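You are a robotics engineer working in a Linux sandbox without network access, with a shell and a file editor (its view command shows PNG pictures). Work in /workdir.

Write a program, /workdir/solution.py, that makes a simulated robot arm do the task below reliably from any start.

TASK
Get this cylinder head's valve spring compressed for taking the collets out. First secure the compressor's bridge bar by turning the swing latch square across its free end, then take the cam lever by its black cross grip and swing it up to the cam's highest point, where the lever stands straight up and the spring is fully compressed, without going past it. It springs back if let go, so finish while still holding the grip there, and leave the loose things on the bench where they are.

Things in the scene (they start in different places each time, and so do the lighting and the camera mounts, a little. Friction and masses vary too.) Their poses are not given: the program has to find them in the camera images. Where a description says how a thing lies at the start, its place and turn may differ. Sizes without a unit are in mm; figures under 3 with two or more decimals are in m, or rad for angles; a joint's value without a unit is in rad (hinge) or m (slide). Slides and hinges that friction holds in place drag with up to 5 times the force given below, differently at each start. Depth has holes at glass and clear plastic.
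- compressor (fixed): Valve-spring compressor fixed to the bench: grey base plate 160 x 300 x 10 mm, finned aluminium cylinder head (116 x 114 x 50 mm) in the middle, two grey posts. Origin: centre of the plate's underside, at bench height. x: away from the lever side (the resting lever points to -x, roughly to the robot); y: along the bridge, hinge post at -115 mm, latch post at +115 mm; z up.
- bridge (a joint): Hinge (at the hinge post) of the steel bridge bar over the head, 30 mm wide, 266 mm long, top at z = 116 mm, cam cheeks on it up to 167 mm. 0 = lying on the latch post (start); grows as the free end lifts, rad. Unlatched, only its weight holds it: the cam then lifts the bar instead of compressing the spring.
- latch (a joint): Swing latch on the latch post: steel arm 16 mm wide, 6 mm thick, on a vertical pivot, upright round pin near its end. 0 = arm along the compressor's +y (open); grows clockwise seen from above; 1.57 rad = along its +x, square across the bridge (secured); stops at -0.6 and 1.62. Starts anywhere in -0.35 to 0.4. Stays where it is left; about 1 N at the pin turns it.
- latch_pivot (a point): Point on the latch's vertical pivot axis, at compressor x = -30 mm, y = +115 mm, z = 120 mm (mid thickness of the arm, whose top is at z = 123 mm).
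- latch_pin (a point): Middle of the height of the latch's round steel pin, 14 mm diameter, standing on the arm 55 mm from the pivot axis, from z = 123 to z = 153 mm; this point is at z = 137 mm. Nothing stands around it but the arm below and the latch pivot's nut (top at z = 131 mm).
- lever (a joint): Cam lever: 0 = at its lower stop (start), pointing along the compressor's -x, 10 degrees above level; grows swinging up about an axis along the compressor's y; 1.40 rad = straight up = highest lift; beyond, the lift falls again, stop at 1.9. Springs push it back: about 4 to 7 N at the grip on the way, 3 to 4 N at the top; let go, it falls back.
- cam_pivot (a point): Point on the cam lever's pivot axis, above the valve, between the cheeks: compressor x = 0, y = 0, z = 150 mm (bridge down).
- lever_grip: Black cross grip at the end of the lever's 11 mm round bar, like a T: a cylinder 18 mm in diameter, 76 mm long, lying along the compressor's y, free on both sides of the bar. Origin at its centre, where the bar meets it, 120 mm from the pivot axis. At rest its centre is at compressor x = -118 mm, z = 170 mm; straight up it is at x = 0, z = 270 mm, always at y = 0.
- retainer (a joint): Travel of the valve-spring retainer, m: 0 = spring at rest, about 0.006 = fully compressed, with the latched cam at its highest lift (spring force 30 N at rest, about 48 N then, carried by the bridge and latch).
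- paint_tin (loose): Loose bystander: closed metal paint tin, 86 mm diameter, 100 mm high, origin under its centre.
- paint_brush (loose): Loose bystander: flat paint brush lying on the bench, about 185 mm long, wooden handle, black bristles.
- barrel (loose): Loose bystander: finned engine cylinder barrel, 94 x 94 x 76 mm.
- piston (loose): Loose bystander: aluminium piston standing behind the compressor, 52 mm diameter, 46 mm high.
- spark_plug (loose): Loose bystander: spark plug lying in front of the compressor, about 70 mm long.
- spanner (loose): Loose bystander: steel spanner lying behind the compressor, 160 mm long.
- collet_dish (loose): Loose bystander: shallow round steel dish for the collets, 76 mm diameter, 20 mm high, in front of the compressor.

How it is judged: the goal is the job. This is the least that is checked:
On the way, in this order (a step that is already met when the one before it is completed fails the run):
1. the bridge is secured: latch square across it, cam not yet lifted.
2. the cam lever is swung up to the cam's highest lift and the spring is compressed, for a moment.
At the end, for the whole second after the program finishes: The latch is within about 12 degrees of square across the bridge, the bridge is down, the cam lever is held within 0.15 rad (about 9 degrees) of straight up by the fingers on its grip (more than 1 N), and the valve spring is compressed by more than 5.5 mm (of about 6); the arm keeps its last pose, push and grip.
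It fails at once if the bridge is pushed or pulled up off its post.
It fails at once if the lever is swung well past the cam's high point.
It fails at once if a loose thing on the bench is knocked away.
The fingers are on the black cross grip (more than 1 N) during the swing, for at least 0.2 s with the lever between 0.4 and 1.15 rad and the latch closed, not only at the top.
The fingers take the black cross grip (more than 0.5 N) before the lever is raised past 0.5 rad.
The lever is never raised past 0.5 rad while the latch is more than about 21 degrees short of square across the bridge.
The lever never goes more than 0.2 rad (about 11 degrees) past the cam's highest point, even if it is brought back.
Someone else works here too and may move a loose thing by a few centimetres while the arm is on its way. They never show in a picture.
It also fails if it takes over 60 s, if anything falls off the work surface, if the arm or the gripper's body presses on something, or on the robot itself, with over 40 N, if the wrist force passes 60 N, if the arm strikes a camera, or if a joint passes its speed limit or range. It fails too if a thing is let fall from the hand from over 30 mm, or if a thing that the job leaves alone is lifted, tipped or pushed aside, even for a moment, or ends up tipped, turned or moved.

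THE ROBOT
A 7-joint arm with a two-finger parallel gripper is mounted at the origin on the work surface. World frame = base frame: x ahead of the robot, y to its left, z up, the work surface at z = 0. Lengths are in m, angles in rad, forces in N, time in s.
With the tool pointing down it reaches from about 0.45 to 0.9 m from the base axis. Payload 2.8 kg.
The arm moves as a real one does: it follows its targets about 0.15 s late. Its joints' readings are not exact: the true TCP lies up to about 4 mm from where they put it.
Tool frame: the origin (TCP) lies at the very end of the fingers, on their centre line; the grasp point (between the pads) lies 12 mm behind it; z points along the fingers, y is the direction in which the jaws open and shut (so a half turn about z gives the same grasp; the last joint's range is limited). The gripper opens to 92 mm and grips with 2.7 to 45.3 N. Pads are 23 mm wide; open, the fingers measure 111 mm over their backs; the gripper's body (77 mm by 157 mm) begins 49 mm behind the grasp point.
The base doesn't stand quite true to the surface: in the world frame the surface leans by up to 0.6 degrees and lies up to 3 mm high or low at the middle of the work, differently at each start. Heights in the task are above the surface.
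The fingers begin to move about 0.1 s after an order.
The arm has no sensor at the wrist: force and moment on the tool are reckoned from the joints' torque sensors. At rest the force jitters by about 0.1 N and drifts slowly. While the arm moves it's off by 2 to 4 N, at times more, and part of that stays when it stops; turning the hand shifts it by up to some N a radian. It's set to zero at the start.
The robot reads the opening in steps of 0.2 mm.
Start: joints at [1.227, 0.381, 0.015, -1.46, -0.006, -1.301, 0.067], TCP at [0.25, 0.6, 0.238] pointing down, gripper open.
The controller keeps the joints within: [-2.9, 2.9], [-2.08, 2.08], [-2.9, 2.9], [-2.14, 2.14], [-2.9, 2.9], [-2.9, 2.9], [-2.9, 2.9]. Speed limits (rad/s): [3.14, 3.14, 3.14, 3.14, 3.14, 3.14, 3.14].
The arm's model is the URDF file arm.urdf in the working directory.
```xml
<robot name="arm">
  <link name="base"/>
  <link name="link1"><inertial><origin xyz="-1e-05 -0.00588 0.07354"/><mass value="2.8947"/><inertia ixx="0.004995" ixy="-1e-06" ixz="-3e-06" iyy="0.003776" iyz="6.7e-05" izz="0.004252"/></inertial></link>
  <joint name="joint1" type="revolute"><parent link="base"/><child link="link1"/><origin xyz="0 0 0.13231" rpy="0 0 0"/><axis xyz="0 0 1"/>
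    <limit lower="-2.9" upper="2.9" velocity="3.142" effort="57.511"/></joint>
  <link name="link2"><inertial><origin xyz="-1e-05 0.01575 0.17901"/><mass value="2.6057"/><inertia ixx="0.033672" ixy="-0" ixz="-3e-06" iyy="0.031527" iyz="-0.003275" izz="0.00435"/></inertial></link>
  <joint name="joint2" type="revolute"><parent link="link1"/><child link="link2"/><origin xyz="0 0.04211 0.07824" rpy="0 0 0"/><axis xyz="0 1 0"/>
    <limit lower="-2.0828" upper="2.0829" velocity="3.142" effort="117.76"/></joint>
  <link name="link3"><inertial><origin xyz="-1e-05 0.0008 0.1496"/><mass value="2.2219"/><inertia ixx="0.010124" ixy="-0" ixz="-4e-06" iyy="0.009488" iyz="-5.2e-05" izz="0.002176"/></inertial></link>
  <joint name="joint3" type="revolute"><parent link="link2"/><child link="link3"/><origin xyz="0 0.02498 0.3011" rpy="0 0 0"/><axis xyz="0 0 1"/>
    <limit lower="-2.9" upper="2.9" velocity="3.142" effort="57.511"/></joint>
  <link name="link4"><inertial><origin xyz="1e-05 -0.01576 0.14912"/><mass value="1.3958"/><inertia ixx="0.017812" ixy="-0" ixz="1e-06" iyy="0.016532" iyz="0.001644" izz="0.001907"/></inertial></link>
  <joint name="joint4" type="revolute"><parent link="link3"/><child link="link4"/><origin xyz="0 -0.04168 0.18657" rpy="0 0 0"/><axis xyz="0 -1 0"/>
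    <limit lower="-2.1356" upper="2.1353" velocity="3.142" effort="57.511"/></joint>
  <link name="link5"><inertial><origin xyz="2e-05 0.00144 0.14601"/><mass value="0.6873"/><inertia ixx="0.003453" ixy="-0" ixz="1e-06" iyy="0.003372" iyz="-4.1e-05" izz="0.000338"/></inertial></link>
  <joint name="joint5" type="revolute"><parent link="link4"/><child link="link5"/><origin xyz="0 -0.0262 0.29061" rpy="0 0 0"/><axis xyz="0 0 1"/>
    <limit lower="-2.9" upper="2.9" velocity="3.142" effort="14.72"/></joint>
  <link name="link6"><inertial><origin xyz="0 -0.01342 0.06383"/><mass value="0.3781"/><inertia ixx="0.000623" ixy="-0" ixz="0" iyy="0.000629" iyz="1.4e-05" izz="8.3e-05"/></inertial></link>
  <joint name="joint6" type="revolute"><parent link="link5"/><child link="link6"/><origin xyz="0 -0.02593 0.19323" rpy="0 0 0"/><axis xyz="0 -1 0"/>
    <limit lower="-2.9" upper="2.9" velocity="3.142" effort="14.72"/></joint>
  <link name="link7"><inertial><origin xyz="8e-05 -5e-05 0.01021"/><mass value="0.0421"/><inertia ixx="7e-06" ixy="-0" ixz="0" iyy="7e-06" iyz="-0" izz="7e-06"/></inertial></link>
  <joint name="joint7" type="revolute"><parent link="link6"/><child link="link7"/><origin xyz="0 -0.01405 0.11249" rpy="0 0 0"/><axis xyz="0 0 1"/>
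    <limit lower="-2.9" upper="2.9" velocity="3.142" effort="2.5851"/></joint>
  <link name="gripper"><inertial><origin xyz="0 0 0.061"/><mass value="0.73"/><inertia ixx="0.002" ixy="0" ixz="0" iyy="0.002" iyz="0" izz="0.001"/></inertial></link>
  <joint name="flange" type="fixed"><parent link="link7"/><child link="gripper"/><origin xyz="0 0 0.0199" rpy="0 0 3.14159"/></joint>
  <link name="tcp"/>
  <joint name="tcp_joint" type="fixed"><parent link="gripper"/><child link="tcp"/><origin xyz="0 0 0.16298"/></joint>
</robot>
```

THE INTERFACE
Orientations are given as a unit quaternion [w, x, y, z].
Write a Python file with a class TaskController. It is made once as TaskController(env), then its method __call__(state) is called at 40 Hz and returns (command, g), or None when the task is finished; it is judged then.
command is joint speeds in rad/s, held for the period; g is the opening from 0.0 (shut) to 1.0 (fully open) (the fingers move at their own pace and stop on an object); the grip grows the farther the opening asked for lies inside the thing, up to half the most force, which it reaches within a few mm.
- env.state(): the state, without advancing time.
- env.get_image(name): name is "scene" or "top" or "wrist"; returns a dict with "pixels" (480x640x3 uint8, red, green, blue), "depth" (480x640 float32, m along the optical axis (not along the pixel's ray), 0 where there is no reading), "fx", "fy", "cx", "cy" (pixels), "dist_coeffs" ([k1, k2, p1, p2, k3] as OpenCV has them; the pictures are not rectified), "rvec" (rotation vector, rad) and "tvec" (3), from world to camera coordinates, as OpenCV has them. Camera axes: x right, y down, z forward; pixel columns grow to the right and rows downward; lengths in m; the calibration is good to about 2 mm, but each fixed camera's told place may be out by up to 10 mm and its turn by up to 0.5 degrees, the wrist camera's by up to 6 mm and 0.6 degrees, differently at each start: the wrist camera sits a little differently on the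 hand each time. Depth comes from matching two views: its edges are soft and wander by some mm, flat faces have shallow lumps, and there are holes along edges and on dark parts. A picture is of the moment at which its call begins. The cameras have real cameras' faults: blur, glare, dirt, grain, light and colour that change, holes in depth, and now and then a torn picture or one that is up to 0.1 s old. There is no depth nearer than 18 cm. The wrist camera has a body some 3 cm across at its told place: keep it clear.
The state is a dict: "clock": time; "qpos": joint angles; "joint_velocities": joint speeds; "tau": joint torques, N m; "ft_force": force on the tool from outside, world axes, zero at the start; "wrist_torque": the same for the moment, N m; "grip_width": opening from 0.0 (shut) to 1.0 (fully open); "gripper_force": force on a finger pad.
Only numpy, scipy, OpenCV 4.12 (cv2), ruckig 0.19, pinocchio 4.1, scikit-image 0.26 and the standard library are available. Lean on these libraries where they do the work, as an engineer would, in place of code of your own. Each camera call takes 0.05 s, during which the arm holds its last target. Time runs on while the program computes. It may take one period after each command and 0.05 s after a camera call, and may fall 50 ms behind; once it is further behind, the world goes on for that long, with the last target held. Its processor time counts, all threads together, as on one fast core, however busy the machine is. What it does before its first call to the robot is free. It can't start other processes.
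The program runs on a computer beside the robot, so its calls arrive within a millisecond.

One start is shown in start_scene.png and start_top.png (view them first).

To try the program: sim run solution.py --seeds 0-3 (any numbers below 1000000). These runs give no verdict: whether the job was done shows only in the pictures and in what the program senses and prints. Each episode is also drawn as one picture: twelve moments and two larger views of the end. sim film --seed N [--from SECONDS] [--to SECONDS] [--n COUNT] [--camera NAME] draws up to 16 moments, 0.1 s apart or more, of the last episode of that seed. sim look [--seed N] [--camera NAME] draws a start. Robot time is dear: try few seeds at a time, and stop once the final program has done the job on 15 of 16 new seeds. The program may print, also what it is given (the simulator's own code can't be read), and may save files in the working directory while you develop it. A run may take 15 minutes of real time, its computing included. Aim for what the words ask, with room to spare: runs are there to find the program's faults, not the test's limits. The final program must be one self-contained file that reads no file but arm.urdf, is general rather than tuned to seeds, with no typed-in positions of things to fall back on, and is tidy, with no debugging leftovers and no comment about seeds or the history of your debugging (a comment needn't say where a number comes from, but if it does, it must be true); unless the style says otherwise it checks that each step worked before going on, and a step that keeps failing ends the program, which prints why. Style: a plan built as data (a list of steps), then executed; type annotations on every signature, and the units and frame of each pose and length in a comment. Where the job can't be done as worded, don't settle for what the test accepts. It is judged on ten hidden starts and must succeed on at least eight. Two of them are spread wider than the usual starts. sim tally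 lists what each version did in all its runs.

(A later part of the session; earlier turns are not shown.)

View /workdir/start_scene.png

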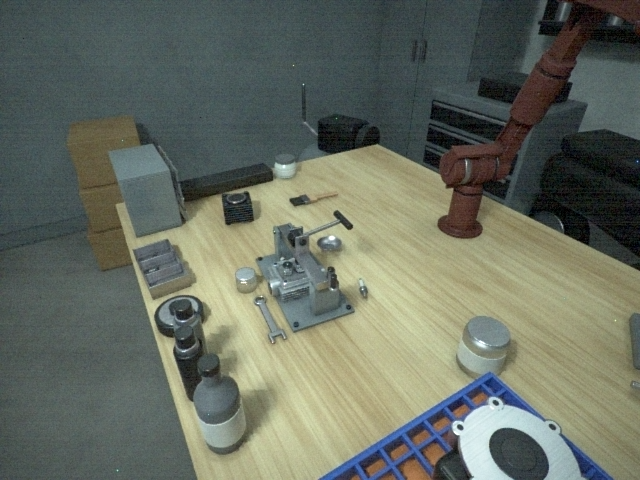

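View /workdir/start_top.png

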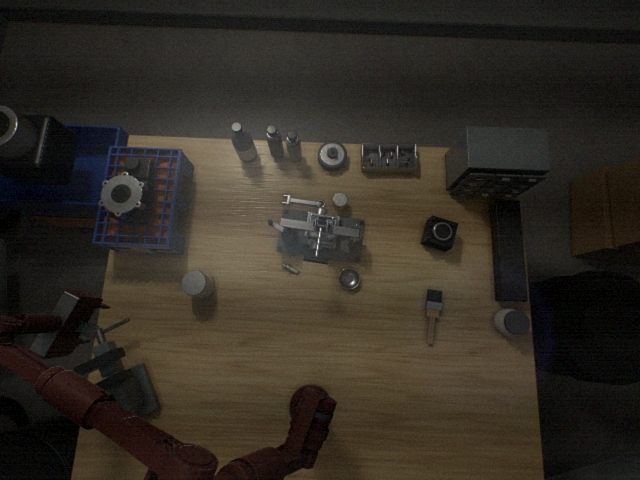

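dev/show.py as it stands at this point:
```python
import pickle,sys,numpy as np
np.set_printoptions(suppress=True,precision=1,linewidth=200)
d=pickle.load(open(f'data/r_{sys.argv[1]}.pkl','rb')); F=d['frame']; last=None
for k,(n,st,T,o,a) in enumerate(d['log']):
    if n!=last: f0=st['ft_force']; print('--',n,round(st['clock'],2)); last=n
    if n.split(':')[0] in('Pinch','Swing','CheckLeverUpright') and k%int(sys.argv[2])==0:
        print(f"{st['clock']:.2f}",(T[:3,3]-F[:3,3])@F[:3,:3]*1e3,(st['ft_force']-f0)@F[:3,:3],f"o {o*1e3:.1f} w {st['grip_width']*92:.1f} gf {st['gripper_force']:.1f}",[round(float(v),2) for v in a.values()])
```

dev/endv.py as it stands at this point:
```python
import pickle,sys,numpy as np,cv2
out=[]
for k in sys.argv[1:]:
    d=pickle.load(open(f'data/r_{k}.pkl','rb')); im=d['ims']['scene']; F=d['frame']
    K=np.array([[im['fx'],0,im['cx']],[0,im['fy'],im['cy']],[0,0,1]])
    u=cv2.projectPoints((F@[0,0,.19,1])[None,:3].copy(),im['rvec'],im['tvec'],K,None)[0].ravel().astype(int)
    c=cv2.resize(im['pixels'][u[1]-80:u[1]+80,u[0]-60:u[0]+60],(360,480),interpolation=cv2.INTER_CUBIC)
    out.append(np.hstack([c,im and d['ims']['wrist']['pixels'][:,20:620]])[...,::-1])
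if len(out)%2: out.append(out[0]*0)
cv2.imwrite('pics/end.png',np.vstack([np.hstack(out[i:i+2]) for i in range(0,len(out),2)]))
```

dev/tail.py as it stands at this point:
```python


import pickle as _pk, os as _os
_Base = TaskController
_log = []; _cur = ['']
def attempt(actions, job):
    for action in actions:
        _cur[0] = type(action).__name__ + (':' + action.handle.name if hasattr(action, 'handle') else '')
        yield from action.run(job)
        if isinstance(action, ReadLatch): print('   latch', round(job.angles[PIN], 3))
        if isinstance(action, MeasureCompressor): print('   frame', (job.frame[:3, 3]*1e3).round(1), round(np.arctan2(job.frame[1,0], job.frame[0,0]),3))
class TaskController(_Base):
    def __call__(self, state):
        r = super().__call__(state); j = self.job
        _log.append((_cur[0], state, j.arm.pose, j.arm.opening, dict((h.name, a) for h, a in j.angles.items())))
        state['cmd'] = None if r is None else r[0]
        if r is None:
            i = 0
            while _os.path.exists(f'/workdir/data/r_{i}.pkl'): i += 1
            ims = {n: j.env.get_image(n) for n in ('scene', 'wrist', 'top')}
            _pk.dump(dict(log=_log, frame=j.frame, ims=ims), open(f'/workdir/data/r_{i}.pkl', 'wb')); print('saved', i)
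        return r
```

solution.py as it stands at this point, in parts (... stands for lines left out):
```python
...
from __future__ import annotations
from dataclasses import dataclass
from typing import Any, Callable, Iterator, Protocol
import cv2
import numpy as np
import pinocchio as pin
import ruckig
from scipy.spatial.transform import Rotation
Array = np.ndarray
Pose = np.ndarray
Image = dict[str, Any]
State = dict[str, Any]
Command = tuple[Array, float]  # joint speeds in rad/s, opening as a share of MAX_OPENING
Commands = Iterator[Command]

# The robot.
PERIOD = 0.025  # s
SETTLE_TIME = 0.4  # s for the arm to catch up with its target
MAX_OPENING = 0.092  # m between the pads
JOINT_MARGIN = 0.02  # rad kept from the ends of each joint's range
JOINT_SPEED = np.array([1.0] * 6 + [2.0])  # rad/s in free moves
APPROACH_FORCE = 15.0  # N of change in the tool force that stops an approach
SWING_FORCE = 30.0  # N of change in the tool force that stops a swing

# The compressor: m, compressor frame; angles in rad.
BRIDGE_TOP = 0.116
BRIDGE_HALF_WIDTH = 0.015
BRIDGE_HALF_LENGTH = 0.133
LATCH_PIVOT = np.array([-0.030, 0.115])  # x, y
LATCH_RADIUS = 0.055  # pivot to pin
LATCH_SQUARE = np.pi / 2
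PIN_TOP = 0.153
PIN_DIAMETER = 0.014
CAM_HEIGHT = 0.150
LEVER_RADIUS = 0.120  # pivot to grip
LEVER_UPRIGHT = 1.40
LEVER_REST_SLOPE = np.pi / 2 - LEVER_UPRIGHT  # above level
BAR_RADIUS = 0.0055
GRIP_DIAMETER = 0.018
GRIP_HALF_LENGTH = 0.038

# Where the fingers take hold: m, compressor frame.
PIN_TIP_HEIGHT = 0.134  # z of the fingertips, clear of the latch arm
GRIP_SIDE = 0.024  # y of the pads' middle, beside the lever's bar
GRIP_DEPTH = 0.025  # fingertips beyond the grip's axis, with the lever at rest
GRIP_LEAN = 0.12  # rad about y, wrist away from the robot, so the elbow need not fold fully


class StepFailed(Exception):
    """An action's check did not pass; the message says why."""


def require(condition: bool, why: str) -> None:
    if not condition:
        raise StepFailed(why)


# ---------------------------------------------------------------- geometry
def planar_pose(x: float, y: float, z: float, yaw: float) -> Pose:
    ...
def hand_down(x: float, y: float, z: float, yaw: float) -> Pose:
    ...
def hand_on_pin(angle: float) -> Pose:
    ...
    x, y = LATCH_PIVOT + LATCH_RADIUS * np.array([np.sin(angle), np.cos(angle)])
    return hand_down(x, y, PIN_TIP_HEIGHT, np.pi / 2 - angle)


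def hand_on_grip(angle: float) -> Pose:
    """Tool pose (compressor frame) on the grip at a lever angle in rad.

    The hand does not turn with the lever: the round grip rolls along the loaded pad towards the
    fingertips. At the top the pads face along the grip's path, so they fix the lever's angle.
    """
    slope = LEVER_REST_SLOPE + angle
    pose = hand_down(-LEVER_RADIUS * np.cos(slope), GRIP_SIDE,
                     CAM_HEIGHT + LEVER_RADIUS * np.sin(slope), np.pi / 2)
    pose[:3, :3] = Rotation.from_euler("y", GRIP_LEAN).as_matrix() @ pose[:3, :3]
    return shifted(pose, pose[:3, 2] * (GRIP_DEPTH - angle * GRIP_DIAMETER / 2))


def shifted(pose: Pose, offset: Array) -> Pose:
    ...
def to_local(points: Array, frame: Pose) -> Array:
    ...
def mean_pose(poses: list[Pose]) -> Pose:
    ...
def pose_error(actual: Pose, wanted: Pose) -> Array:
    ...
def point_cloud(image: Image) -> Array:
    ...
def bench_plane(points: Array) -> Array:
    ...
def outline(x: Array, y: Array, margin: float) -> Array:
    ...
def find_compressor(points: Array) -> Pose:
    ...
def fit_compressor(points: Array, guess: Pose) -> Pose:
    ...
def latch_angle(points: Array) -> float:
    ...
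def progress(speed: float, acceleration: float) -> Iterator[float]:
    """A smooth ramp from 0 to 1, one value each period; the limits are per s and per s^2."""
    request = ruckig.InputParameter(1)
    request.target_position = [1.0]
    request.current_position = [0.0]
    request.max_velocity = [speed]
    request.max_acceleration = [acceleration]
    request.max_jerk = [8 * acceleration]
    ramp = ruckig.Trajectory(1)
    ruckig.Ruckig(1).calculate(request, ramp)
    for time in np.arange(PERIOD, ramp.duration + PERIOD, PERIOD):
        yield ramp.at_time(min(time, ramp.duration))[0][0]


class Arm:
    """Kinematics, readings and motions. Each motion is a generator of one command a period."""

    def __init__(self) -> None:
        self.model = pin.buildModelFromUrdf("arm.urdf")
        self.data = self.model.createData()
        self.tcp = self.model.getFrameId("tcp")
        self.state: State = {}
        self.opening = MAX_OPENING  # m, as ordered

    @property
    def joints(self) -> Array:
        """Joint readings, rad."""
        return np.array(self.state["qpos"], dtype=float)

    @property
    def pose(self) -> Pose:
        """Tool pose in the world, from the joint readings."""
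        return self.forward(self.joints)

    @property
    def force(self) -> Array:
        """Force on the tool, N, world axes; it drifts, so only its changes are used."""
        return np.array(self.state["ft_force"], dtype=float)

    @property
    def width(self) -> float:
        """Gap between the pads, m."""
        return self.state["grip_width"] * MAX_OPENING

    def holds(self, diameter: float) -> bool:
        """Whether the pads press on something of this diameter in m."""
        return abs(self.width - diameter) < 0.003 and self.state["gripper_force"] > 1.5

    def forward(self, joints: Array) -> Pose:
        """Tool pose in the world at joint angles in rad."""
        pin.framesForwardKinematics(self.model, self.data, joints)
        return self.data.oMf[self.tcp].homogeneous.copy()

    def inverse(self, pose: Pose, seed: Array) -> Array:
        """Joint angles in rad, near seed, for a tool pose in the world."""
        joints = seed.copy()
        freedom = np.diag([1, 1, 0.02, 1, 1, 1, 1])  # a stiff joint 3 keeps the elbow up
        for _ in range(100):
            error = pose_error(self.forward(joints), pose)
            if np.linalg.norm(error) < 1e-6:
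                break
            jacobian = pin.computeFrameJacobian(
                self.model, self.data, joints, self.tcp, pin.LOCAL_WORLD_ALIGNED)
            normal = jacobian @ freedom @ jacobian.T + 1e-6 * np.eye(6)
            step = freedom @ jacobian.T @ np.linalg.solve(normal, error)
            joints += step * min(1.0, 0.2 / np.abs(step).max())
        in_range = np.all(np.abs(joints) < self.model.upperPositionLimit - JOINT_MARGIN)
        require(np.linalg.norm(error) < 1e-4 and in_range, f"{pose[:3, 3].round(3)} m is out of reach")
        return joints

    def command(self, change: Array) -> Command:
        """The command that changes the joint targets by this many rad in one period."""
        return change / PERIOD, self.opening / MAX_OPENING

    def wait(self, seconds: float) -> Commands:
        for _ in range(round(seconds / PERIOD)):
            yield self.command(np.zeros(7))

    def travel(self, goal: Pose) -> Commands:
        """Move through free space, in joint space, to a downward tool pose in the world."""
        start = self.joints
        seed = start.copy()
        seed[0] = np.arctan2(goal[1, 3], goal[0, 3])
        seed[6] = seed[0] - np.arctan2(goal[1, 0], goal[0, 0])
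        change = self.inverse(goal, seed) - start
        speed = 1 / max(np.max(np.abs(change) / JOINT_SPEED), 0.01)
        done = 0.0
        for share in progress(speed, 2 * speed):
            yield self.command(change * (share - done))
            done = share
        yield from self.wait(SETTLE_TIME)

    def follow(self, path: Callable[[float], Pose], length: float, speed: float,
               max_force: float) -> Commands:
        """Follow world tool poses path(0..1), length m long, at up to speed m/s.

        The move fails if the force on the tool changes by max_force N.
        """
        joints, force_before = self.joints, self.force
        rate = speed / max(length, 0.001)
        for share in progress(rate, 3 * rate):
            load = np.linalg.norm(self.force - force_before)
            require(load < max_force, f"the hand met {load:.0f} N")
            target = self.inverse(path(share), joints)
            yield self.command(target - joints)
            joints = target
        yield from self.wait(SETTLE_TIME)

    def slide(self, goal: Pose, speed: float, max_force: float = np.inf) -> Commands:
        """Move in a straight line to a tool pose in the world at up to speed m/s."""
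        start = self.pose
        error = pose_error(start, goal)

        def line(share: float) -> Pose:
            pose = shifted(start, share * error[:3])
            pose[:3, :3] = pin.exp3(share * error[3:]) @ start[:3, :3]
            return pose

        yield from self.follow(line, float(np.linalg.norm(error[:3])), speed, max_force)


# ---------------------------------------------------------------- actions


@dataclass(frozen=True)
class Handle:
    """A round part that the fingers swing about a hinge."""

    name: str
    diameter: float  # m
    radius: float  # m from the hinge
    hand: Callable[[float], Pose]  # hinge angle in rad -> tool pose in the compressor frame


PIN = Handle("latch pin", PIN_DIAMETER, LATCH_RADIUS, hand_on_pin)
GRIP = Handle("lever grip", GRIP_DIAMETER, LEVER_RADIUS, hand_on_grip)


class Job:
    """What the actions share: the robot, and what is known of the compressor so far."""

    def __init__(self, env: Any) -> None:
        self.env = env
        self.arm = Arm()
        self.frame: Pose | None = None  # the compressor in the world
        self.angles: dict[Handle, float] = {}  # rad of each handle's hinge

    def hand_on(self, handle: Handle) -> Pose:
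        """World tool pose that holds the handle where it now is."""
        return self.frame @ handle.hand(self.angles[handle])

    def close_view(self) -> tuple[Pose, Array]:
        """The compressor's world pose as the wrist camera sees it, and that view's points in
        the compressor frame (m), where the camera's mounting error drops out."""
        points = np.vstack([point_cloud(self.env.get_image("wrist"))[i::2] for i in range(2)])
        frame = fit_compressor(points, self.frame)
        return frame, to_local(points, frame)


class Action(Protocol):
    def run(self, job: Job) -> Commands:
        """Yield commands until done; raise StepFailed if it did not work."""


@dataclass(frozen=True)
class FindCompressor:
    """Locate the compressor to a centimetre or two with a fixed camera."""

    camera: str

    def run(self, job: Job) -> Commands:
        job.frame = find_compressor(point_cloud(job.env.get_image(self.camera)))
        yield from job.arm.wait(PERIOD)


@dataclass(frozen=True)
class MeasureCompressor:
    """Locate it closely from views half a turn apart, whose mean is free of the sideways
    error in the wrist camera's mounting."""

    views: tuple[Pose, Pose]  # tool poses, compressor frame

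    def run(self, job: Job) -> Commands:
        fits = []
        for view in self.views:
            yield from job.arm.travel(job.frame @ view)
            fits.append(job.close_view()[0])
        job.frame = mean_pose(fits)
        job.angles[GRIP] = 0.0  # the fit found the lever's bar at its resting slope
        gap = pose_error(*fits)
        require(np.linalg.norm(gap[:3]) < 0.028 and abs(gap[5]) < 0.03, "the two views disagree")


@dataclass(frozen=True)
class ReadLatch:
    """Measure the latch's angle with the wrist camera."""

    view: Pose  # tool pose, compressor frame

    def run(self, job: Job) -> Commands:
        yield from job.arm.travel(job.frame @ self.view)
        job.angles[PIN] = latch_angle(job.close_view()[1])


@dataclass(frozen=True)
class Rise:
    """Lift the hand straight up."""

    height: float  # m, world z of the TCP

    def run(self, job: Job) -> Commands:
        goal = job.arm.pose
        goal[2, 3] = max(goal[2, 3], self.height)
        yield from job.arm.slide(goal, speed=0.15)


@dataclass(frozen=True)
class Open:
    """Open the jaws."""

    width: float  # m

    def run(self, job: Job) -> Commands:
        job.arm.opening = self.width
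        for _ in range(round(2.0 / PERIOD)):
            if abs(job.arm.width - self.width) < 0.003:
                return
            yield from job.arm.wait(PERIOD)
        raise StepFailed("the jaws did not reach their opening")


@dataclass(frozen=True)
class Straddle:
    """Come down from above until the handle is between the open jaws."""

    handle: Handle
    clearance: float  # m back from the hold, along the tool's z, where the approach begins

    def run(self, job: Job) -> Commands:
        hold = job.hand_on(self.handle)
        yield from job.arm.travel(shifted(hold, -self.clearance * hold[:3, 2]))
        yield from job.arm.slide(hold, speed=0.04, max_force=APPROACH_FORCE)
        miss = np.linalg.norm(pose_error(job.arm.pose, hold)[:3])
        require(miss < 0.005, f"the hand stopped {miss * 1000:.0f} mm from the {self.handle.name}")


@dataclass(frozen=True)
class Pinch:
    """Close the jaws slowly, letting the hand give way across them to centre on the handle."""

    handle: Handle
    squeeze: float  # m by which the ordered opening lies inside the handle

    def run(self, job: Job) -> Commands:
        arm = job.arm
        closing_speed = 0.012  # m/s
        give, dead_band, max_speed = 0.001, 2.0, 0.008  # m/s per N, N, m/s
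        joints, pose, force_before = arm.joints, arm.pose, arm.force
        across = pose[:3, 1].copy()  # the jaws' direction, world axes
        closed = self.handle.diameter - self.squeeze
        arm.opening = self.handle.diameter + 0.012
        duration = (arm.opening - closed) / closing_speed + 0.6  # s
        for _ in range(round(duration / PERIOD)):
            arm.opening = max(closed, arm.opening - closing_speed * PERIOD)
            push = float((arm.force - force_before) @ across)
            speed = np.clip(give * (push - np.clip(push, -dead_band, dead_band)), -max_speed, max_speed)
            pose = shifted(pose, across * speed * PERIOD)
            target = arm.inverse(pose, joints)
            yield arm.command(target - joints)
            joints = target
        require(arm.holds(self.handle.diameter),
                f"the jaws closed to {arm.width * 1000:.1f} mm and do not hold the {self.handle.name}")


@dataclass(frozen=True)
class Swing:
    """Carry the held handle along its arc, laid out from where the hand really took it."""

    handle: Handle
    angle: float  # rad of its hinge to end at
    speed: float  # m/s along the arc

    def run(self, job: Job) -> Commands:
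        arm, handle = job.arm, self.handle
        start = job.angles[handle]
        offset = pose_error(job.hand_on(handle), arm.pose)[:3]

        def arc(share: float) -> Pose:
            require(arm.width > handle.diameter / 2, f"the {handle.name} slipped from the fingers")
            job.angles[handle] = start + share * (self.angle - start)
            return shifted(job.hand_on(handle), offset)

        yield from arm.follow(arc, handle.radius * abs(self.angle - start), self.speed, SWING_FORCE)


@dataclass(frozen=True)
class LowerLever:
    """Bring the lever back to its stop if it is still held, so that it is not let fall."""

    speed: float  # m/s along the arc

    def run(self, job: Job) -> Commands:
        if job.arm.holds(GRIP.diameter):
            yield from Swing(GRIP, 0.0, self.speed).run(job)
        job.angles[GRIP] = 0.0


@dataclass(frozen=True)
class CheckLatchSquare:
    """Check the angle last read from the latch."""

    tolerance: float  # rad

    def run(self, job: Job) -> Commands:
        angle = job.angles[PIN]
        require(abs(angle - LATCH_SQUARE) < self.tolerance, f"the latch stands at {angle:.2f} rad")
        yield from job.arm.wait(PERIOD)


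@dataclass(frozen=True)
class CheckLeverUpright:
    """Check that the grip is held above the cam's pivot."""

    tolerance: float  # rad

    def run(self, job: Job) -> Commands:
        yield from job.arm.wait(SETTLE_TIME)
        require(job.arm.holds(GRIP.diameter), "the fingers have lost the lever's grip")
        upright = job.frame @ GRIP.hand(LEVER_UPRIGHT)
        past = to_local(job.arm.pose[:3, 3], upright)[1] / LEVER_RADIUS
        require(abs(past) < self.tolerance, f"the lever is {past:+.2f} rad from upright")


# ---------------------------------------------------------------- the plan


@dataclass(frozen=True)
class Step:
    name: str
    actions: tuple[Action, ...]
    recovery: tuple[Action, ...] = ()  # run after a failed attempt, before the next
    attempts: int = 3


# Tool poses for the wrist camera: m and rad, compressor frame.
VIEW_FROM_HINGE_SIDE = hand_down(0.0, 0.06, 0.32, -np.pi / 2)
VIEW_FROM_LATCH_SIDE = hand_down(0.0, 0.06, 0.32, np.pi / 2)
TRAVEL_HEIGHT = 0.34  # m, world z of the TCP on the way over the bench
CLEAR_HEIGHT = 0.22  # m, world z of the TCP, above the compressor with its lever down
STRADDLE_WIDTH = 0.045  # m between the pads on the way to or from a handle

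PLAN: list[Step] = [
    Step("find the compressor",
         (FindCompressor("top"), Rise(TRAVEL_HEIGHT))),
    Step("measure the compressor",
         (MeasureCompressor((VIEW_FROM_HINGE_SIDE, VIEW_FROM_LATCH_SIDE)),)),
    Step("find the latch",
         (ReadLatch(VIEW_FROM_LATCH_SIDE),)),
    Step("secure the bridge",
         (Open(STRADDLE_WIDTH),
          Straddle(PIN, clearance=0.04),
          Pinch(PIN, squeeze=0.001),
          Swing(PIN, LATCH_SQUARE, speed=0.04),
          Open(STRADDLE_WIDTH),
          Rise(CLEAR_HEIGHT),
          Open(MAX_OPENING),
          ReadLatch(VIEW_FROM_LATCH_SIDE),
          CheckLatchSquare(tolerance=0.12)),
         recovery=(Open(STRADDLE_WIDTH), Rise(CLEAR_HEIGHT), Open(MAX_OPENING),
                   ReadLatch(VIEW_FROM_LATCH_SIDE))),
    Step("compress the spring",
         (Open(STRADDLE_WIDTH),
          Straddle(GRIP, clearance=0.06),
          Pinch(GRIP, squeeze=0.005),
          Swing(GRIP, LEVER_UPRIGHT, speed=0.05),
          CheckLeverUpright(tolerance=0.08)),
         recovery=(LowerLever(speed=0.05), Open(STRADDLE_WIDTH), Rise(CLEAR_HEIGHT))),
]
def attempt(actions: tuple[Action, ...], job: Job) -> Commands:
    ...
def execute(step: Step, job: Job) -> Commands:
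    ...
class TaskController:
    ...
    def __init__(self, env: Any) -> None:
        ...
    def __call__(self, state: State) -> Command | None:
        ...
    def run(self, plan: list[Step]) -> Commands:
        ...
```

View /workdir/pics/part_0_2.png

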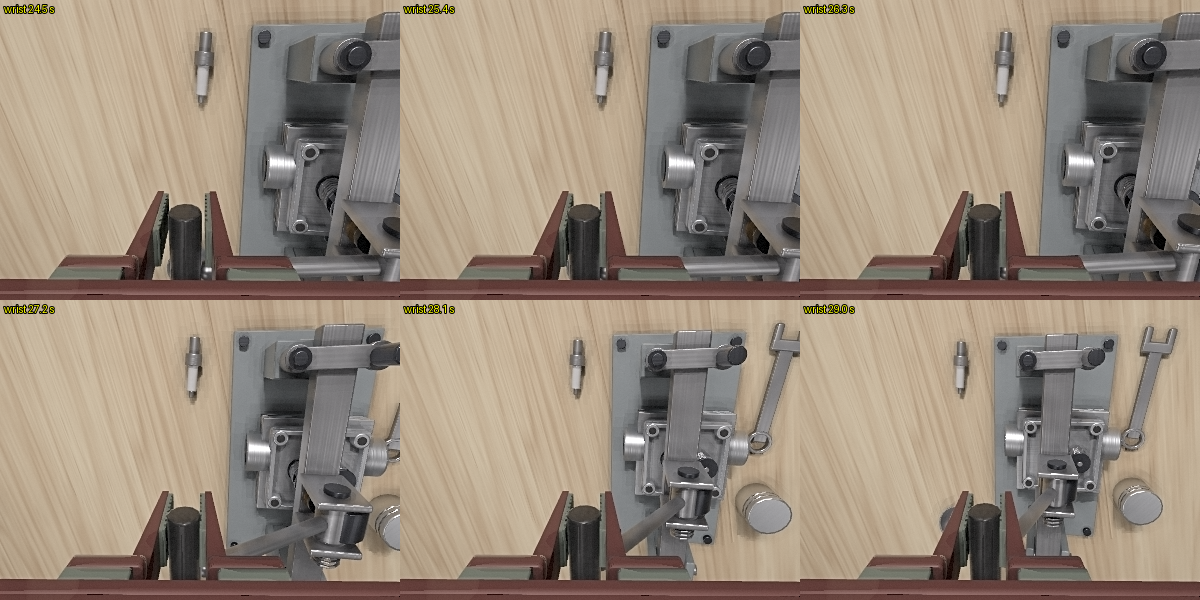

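```bash
cd /workdir; python - <<'E'
s=open('solution.py').read()
def rep(a,b):
    global s
    assert s.count(a)==1,a
    s=s.replace(a,b)
rep('''GRIP_DEPTH = 0.025  # fingertips beyond the grip's axis, with the lever at rest
GRIP_LEAN = 0.12  # rad about y, wrist away from the robot, so the elbow need not fold fully
''','''GRIP_DEPTH = 0.016  # fingertips beyond the grip's axis, with the lever at rest
LEAN_AT_REST = 0.10  # rad of the hand about y from vertical, wrist away from the robot
LEAN_AT_TOP = 0.75  # rad, likewise, with the lever upright
''')
rep('''    The hand does not turn with the lever: the round grip rolls along the loaded pad towards the
    fingertips. At the top the pads face along the grip's path, so they fix the lever's angle.
    """
    slope = LEVER_REST_SLOPE + angle
''','''    The arm's reach lets the hand follow only part of the lever's turn. The rest rolls the round
    grip along the loaded pad towards the fingertips, and the pose allows for that.
    """
    slope = LEVER_REST_SLOPE + angle
    followed = (LEAN_AT_TOP - LEAN_AT_REST) * angle / LEVER_UPRIGHT
    rolled = (angle - followed) * GRIP_DIAMETER / 2
''')
rep('"y", GRIP_LEAN)','"y", LEAN_AT_REST + followed)')
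rep("(GRIP_DEPTH - angle * GRIP_DIAMETER / 2)","(GRIP_DEPTH - rolled)")
rep('''def require(''','''class Blocked(StepFailed):
    """A move met more force than it was allowed."""


def require(''')
rep('''            require(load < max_force, f"the hand met {load:.0f} N")
''','''            if load > max_force:
                raise Blocked(f"the hand met {load:.0f} N")
''')
rep("The move fails if the force","Raises Blocked if the force")
rep('''APPROACH_FORCE =''','''TOUCH_FORCE = 8.0  # N of change in the tool force that counts as a touch
APPROACH_FORCE =''')
rep('''@dataclass(frozen=True)
class Rise:''','''@dataclass(frozen=True)
class TouchForHeight:
    """Correct the compressor's height, which carries the wrist camera's mounting error, by
    touching a level face with the shut fingertips."""

    spot: Pose  # tool pose on that face, compressor frame
    search: float  # m above and below it

    def run(self, job: Job) -> Commands:
        spot = job.frame @ self.spot
        down = spot[:3, 2]
        yield from job.arm.travel(shifted(spot, -self.search * down))
        try:
            yield from job.arm.slide(shifted(spot, self.search * down), 0.012, TOUCH_FORCE)
        except Blocked:
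            lower = to_local(job.arm.pose[:3, 3], spot)[2]
            require(abs(lower) < 0.009, f"the touch came {lower * 1000:+.0f} mm from where it was due")
            job.frame = shifted(job.frame, lower * down)
        else:
            raise StepFailed("the fingertips touched nothing")


@dataclass(frozen=True)
class Rise:''')
rep('''TRAVEL_HEIGHT =''','''ON_THE_BRIDGE = hand_down(0.0, 0.08, BRIDGE_TOP, np.pi / 2)  # between the cam and the latch
TRAVEL_HEIGHT =''')
rep("# Tool poses for the wrist camera:","# Tool poses:")
rep('''    Step("secure the bridge",''','''    Step("feel the bridge's height",
         (Open(0.0), TouchForHeight(ON_THE_BRIDGE, search=0.015), Rise(CLEAR_HEIGHT)),
         recovery=(Rise(CLEAR_HEIGHT),)),
    Step("secure the bridge",''')
rep('''        upright = job.frame @ GRIP.hand(LEVER_UPRIGHT)
        past = to_local(job.arm.pose[:3, 3], upright)[1] / LEVER_RADIUS
''','''        past = (to_local(job.arm.pose[:3, 3], job.frame) - GRIP.hand(LEVER_UPRIGHT)[:3, 3])[0] / LEVER_RADIUS
''')
rep("Straddle(GRIP, clearance=0.06)","Straddle(GRIP, clearance=0.05)")
open('solution.py','w').write(s)
t=open('dev/tail.py').read()
t=t.replace("isinstance(action, MeasureCompressor)","isinstance(action, (MeasureCompressor, TouchForHeight))")
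t=t.replace("""            i = 0
            while _os.path.exists(f'/workdir/data/r_{i}.pkl'): i += 1
""","            i = _os.urandom(2).hex()\n")
open('dev/tail.py','w').write(t)
from solution import *
a=Arm()
for X in (.50,.52,.54,.62,.66,.70,.74):
  for Y,yaw in((0,0),(.15,.5),(-.15,.5),(.15,-.5),(-.15,-.5)):
    q=np.array([0,.1,.02,-1.9,0,-1.1,-1.57]); F=planar_pose(X,Y,0,yaw); Q=[]
    try:
        for t in np.linspace(0,1.4,30): q=a.inverse(F@hand_on_grip(t),q); Q.append(q)
        print(X,Y,yaw,Q[0].round(2),q.round(2))
    except StepFailed as e: print(X,Y,yaw,t,e)
E
cat solution.py dev/tail.py > dev/dbg.py; sim run dev/dbg.py --seeds 1-2 | tee out.txt; for k in $(grep saved out.txt | awk '{print $2}'); do python dev/show.py $k 8 | sed -n '/Pinch:lever/,$p'; done; python dev/endv.py $(grep saved out.txt | awk '{print $2}')
```

View /workdir/pics/end.png

```text
0.5 0 0 0.0 [0.38  0.024 0.154] m is out of reach
0.5 0.15 0.5 [ 0.37  0.02  0.03 -2.09 -0.01 -1.13 -1.67] [ 0.42  0.53  0.03 -1.36 -0.05 -2.   -1.62]
0.5 -0.15 0.5 [-0.32  0.05  0.01 -2.06 -0.08 -1.09 -2.34] [-0.01  0.44  0.02 -1.53 -0.35 -1.85 -2.04]
0.5 0.15 -0.5 [ 0.52  0.13  0.03 -1.97  0.09 -1.1  -0.57] [ 0.15  0.49  0.03 -1.39  0.45 -1.86 -0.9 ]
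0.5 -0.15 -0.5 [-0.12  0.05  0.02 -2.06  0.04 -1.13 -1.19] [-0.27  0.55  0.02 -1.31  0.18 -2.01 -1.31]
0.52 0 0 [ 0.13  0.03  0.02 -2.09  0.02 -1.13 -1.43] [ 0.07  0.54  0.02 -1.33  0.06 -2.01 -1.47]
0.52 0.15 0.5 [ 0.35  0.06  0.03 -2.05 -0.01 -1.13 -1.68] [ 0.41  0.57  0.03 -1.3  -0.06 -2.02 -1.64]
0.52 -0.15 0.5 [-0.31  0.09  0.02 -2.02 -0.08 -1.1  -2.32] [-0.01  0.47  0.02 -1.47 -0.35 -1.87 -2.05]
0.52 0.15 -0.5 [ 0.5   0.16  0.03 -1.93  0.09 -1.11 -0.59] [ 0.14  0.52  0.03 -1.33  0.45 -1.88 -0.89]
0.52 -0.15 -0.5 [-0.11  0.09  0.02 -2.02  0.04 -1.13 -1.19] [-0.26  0.59  0.02 -1.25  0.18 -2.03 -1.3 ]
0.54 0 0 [ 0.12  0.07  0.02 -2.04  0.01 -1.13 -1.43] [ 0.07  0.58  0.02 -1.27  0.06 -2.04 -1.47]
0.54 0.15 0.5 [ 0.34  0.1   0.03 -2.01 -0.02 -1.13 -1.7 ] [ 0.4   0.61  0.03 -1.24 -0.07 -2.04 -1.65]
0.54 -0.15 0.5 [-0.3   0.13  0.02 -1.98 -0.08 -1.1  -2.31] [-0.01  0.51  0.02 -1.41 -0.35 -1.89 -2.05]
0.54 0.15 -0.5 [ 0.48  0.2   0.03 -1.89  0.09 -1.11 -0.6 ] [ 0.14  0.56  0.03 -1.27  0.45 -1.91 -0.89]
0.54 -0.15 -0.5 [-0.11  0.12  0.02 -1.98  0.04 -1.13 -1.18] [-0.26  0.63  0.02 -1.19  0.19 -2.05 -1.28]
0.62 0 0 [ 0.1   0.22  0.02 -1.87  0.01 -1.16 -1.45] [ 0.07  0.76  0.03 -0.98  0.05 -2.15 -1.47]
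0.62 0.15 0.5 [ 0.29  0.24  0.03 -1.84 -0.03 -1.16 -1.74] [ 0.36  0.78  0.03 -0.96 -0.11 -2.15 -1.7 ]
0.62 -0.15 0.5 [-0.26  0.27  0.02 -1.81 -0.08 -1.14 -2.27] [-0.01  0.68  0.02 -1.15 -0.37 -1.98 -2.09]
0.62 0.15 -0.5 [ 0.42  0.33  0.03 -1.71  0.08 -1.16 -0.66] [ 0.13  0.74  0.03 -0.98  0.45 -2.01 -0.85]
0.62 -0.15 -0.5 [-0.1   0.27  0.02 -1.79  0.04 -1.17 -1.17] [-0.23  0.8   0.02 -0.89  0.22 -2.17 -1.23]
0.66 0 0 [ 0.09  0.29  0.02 -1.77  0.01 -1.18 -1.46] [ 0.06  0.87  0.03 -0.8   0.05 -2.23 -1.46]
0.66 0.15 0.5 [ 0.27  0.32  0.03 -1.74 -0.03 -1.18 -1.76] [ 0.35  0.88  0.03 -0.78 -0.14 -2.22 -1.74]
0.66 -0.15 0.5 [-0.24  0.34  0.02 -1.71 -0.08 -1.16 -2.26] [-0.01  0.77  0.02 -0.99 -0.38 -2.04 -2.11]
0.66 0.15 -0.5 [ 0.39  0.4   0.03 -1.61  0.07 -1.19 -0.68] [ 0.12  0.84  0.03 -0.81  0.46 -2.08 -0.81]
0.66 -0.15 -0.5 [-0.09  0.35  0.02 -1.7   0.04 -1.19 -1.16] [-0.22  0.91  0.02 -0.69  0.24 -2.25 -1.19]
0.7 0 0 [ 0.09  0.37  0.02 -1.67  0.   -1.21 -1.46] [ 0.06  1.    0.03 -0.56  0.05 -2.33 -1.46]
0.7 0.15 0.5 [ 0.25  0.39  0.03 -1.64 -0.03 -1.21 -1.78] [ 0.33  1.01  0.03 -0.55 -0.17 -2.32 -1.78]
0.7 -0.15 0.5 [-0.23  0.41  0.02 -1.61 -0.08 -1.2  -2.25] [-0.01  0.88  0.02 -0.81 -0.4  -2.11 -2.15]
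0.7 0.15 -0.5 [ 0.37  0.47  0.03 -1.51  0.07 -1.23 -0.7 ] [ 0.12  0.96  0.03 -0.59  0.48 -2.17 -0.77]
0.7 -0.15 -0.5 [-0.09  0.42  0.02 -1.59  0.04 -1.22 -1.15] [-0.21  1.06  0.03 -0.42  0.27 -2.37 -1.13]
0.74 0 0 1.4 [0.734 0.024 0.263] m is out of reach
0.74 0.15 0.5 1.4 [0.723 0.168 0.263] m is out of reach
0.74 -0.15 0.5 [-0.21  0.48  0.02 -1.51 -0.08 -1.23 -2.24] [-0.    1.02  0.02 -0.56 -0.43 -2.21 -2.2 ]
0.74 0.15 -0.5 [ 0.35  0.54  0.03 -1.4   0.07 -1.27 -0.72] [ 0.12  1.15  0.04 -0.23  0.54 -2.32 -0.67]
0.74 -0.15 -0.5 1.3517241379310345 [ 0.741 -0.123  0.263] m is out of reach
seed 1: ran (37.35 s, 0.15 s of it while the program computed)
  peaks (forces smoothed over 0.04 s; joint_speed as a share of its limit): {'wrist_N': 13.52, 'joint_speed': 0.64}
  printed:
      1.8 s  done: find the compressor
       frame [560.4 -23.4   2.9] 0.29
      6.6 s  done: measure the compressor
       latch -0.099
      7.5 s  done: find the latch
       frame [ 5.604e+02 -2.340e+01  1.000e-01] 0.29
     13.1 s  done: feel the bridge's height
       latch 1.578
     25.4 s  done: secure the bridge
     35.9 s  done: compress the spring
    saved 7613
seed 2: ran (36.73 s, 0.3 s of it while the program computed)
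  peaks (forces smoothed over 0.04 s; joint_speed as a share of its limit): {'wrist_N': 23.87, 'joint_speed': 0.64}
  printed:
      1.9 s  done: find the compressor
       frame [580.8  32.7  -1. ] -0.224
      6.7 s  done: measure the compressor
       latch 0.125
      7.6 s  done: find the latch
       frame [5.808e+02 3.270e+01 3.000e-01] -0.224
     12.8 s  done: feel the bridge's height
       latch 1.544
     24.7 s  done: secure the bridge
     35.3 s  done: compress the spring
    saved 3075
seed 1 drawn, picture: /workdir/pics/film_12_1.png
seed 2 drawn, picture: /workdir/pics/film_12_2.png
2 run
-- Pinch:lever grip 29.25
29.40 [-121.4   21.5  154.3] [-0.1  0.  -0. ] o 27.9 w 39.4 gf 0.0 [0.0, 1.58]
29.60 [-121.4   21.5  154.3] [-0.  -0.   0.1] o 25.5 w 27.7 gf 0.0 [0.0, 1.58]
29.80 [-121.4   21.5  154.3] [-0.  -0.   0.1] o 23.1 w 25.0 gf 0.0 [0.0, 1.58]
30.00 [-121.4   21.5  154.3] [-0. -0.  0.] o 20.7 w 22.7 gf 0.0 [0.0, 1.58]
30.20 [-120.6   21.5  154.3] [ 3.1 -0.9 -1.9] o 18.3 w 20.3 gf 1.8 [0.0, 1.58]
30.40 [-119.5   21.5  154.1] [ 7.5 -0.4 -2.7] o 15.9 w 18.0 gf 5.7 [0.0, 1.58]
30.60 [-119.5   21.5  153.9] [4.5 0.9 0.1] o 13.5 w 17.8 gf 22.6 [0.0, 1.58]
30.80 [-119.5   21.5  154. ] [ 4.3  1.1 -0.1] o 13.0 w 17.8 gf 22.6 [0.0, 1.58]
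31.00 [-119.6   21.5  154. ] [3.4 1.3 0.4] o 13.0 w 17.8 gf 22.6 [0.0, 1.58]
31.20 [-119.6   21.5  153.9] [2.1 1.8 1.1] o 13.0 w 17.8 gf 22.6 [0.0, 1.58]
-- Swing:lever grip 31.27
31.40 [-119.5   21.5  153.9] [-0.1 -0.2  0. ] o 13.0 w 17.8 gf 22.6 [0.01, 1.58]
31.60 [-119.5   21.5  154.9] [-0.3 -0.6 -3.7] o 13.0 w 17.8 gf 22.6 [0.05, 1.58]
31.80 [-118.8   21.3  161. ] [  0.4  -1.8 -10.5] o 13.0 w 17.8 gf 22.6 [0.13, 1.58]
32.00 [-117.    21.2  170.2] [  0.8  -2.2 -12.7] o 13.0 w 17.8 gf 22.6 [0.22, 1.58]
32.20 [-114.    21.1  180.7] [ -2.5  -2.7 -13.5] o 13.0 w 17.8 gf 22.7 [0.3, 1.58]
32.40 [-110.2   21.1  190.7] [ -3.2  -1.3 -12.8] o 13.0 w 17.8 gf 22.7 [0.38, 1.58]
32.60 [-105.6   21.   200.1] [ -6.4  -1.5 -12.1] o 13.0 w 17.8 gf 22.6 [0.47, 1.58]
32.80 [-100.2   20.9  209.2] [ -7.2  -1.3 -12. ] o 13.0 w 17.8 gf 22.7 [0.55, 1.58]
33.00 [-94.2  20.9 217.6] [ -8.   -2.1 -11.6] o 13.0 w 17.8 gf 22.6 [0.63, 1.58]
33.20 [-87.6  20.9 225.5] [ -9.4  -1.2 -10.1] o 13.0 w 17.8 gf 22.7 [0.72, 1.58]
33.40 [-80.3  20.8 232.7] [ -9.4  -2.5 -10.5] o 13.0 w 17.8 gf 22.6 [0.8, 1.58]
33.60 [-72.5  20.8 239.3] [-11.1  -0.7 -10.7] o 13.0 w 17.8 gf 22.6 [0.88, 1.58]
33.80 [-64.2  20.8 245.2] [-10.5  -1.   -9.9] o 13.0 w 17.8 gf 22.6 [0.97, 1.58]
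34.00 [-55.3  20.8 250.4] [ -9.8  -2.7 -10.1] o 13.0 w 17.8 gf 22.6 [1.05, 1.58]
34.20 [-46.   20.8 254.8] [-10.7  -1.2  -8.8] o 13.0 w 17.8 gf 22.6 [1.13, 1.58]
34.40 [-36.4  20.9 258.4] [-11.9  -1.6  -8.3] o 13.0 w 17.8 gf 22.6 [1.22, 1.58]
34.60 [-26.5  20.9 261.1] [-11.6  -1.9  -7.5] o 13.0 w 17.8 gf 22.6 [1.3, 1.58]
34.80 [-16.5  21.  263. ] [-10.5  -3.   -8.3] o 13.0 w 17.8 gf 22.6 [1.37, 1.58]
35.00 [ -8.8  21.  263.9] [-11.2  -2.5  -6.4] o 13.0 w 17.8 gf 22.6 [1.4, 1.58]
35.20 [ -6.2  21.  264.1] [-11.4  -1.6  -7. ] o 13.0 w 17.8 gf 22.6 [1.4, 1.58]
35.40 [ -5.9  21.  264.1] [-11.4  -1.7  -7.3] o 13.0 w 17.8 gf 22.6 [1.4, 1.58]
-- CheckLeverUpright 35.5
35.60 [ -5.9  21.  264.1] [0. 0. 0.] o 13.0 w 17.8 gf 22.6 [1.4, 1.58]
35.80 [ -5.9  21.  264.1] [-0.   0.1  0. ] o 13.0 w 17.8 gf 22.6 [1.4, 1.58]
-- Pinch:lever grip 28.62
28.75 [-120.2   23.6  154.3] [ 0.1 -0.   0.1] o 28.2 w 43.2 gf 0.0 [0.0, 1.54]
28.95 [-120.2   23.6  154.3] [ 0.1 -0.1  0.2] o 25.8 w 27.9 gf 0.0 [0.0, 1.54]
29.15 [-120.2   23.6  154.3] [ 0.2 -0.   0.2] o 23.4 w 25.4 gf 0.0 [0.0, 1.54]
29.35 [-120.2   23.6  154.3] [ 0.1 -0.1  0.2] o 21.0 w 23.0 gf 0.0 [0.0, 1.54]
29.55 [-120.2   23.6  154.3] [ 0.1 -0.1  0.2] o 18.6 w 20.5 gf 0.0 [0.0, 1.54]
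29.75 [-119.7   23.6  154.3] [ 1.8  0.5 -1.1] o 16.2 w 18.2 gf 1.1 [0.0, 1.54]
29.95 [-119.6   23.6  154.3] [ 1.9  0.4 -0.7] o 13.8 w 17.8 gf 22.6 [0.0, 1.54]
30.15 [-119.6   23.6  154.3] [ 1.9  0.4 -0.7] o 13.0 w 17.8 gf 22.6 [0.0, 1.54]
30.35 [-119.6   23.6  154.3] [ 1.9  0.4 -0.7] o 13.0 w 17.8 gf 22.6 [0.0, 1.54]
30.55 [-119.6   23.6  154.3] [ 1.9  0.4 -0.8] o 13.0 w 17.8 gf 22.6 [0.0, 1.54]
-- Swing:lever grip 30.65
30.75 [-119.6   23.6  154.3] [-0.  -0.   0.2] o 13.0 w 17.8 gf 22.6 [0.0, 1.54]
30.95 [-119.7   23.5  154.8] [ 3.4  0.8 -2.9] o 13.0 w 17.8 gf 22.7 [0.04, 1.54]
31.15 [-119.2   23.3  159.7] [ 4.3  1.  -8.5] o 13.0 w 17.8 gf 22.7 [0.12, 1.54]
31.35 [-117.9   23.1  167.6] [  5.5   1.8 -13.6] o 13.0 w 17.8 gf 22.7 [0.21, 1.54]
31.55 [-115.6   23.1  176.7] [  3.9   2.3 -15.7] o 13.0 w 17.8 gf 22.7 [0.29, 1.54]
31.75 [-112.4   23.   185.7] [  2.8   2.  -14.2] o 13.0 w 17.8 gf 22.7 [0.37, 1.54]
31.95 [-108.6   23.   194.4] [ -0.    1.  -15.4] o 13.0 w 17.8 gf 22.6 [0.46, 1.54]
32.15 [-102.7   23.   205. ] [  0.7   0.4 -16.7] o 13.0 w 17.8 gf 22.6 [0.54, 1.54]
32.35 [-95.6  22.9 215.2] [  0.1   0.3 -17.4] o 13.0 w 17.8 gf 22.6 [0.62, 1.54]
32.55 [-88.5  22.9 223.7] [ -2.5  -1.1 -18.1] o 13.0 w 17.8 gf 22.6 [0.71, 1.54]
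32.75 [-81.1  23.  231.1] [ -1.9  -0.5 -18.9] o 13.0 w 17.8 gf 22.6 [0.79, 1.54]
32.95 [-73.4  23.  237.7] [ -2.3  -0.5 -19.5] o 13.0 w 17.8 gf 22.6 [0.87, 1.54]
33.15 [-65.1  23.  243.6] [ -4.6  -2.2 -21.3] o 13.0 w 17.8 gf 22.6 [0.96, 1.54]
33.35 [-56.3  23.1 248.8] [ -5.1  -1.7 -21. ] o 13.0 w 17.8 gf 22.6 [1.04, 1.54]
33.55 [-47.2  23.2 253.2] [ -6.9  -1.8 -23.2] o 13.0 w 17.8 gf 22.6 [1.12, 1.54]
33.75 [-37.8  23.3 256.8] [ -6.8  -3.4 -23. ] o 13.0 w 17.8 gf 22.6 [1.21, 1.54]
33.95 [-28.2  23.4 259.5] [ -7.3  -4.8 -25. ] o 13.0 w 17.8 gf 22.6 [1.29, 1.54]
34.15 [-18.4  23.5 261.5] [ -9.3  -3.8 -25.3] o 13.0 w 17.8 gf 22.6 [1.37, 1.54]
34.35 [-10.5  23.6 262.4] [-10.4  -3.3 -24.5] o 13.0 w 17.8 gf 22.6 [1.4, 1.54]
34.55 [ -7.4  23.6 262.6] [-10.7  -3.5 -24.7] o 13.0 w 17.8 gf 22.6 [1.4, 1.54]
34.75 [ -7.2  23.6 262.6] [-11.2  -3.6 -25.2] o 13.0 w 17.8 gf 22.6 [1.4, 1.54]
-- CheckLeverUpright 34.88
34.95 [ -7.   23.6 262.7] [-0.  -0.  -0.1] o 13.0 w 17.8 gf 22.6 [1.4, 1.54]
35.15 [ -7.   23.6 262.7] [-0.  -0.1 -0.1] o 13.0 w 17.8 gf 22.6 [1.4, 1.54]
```

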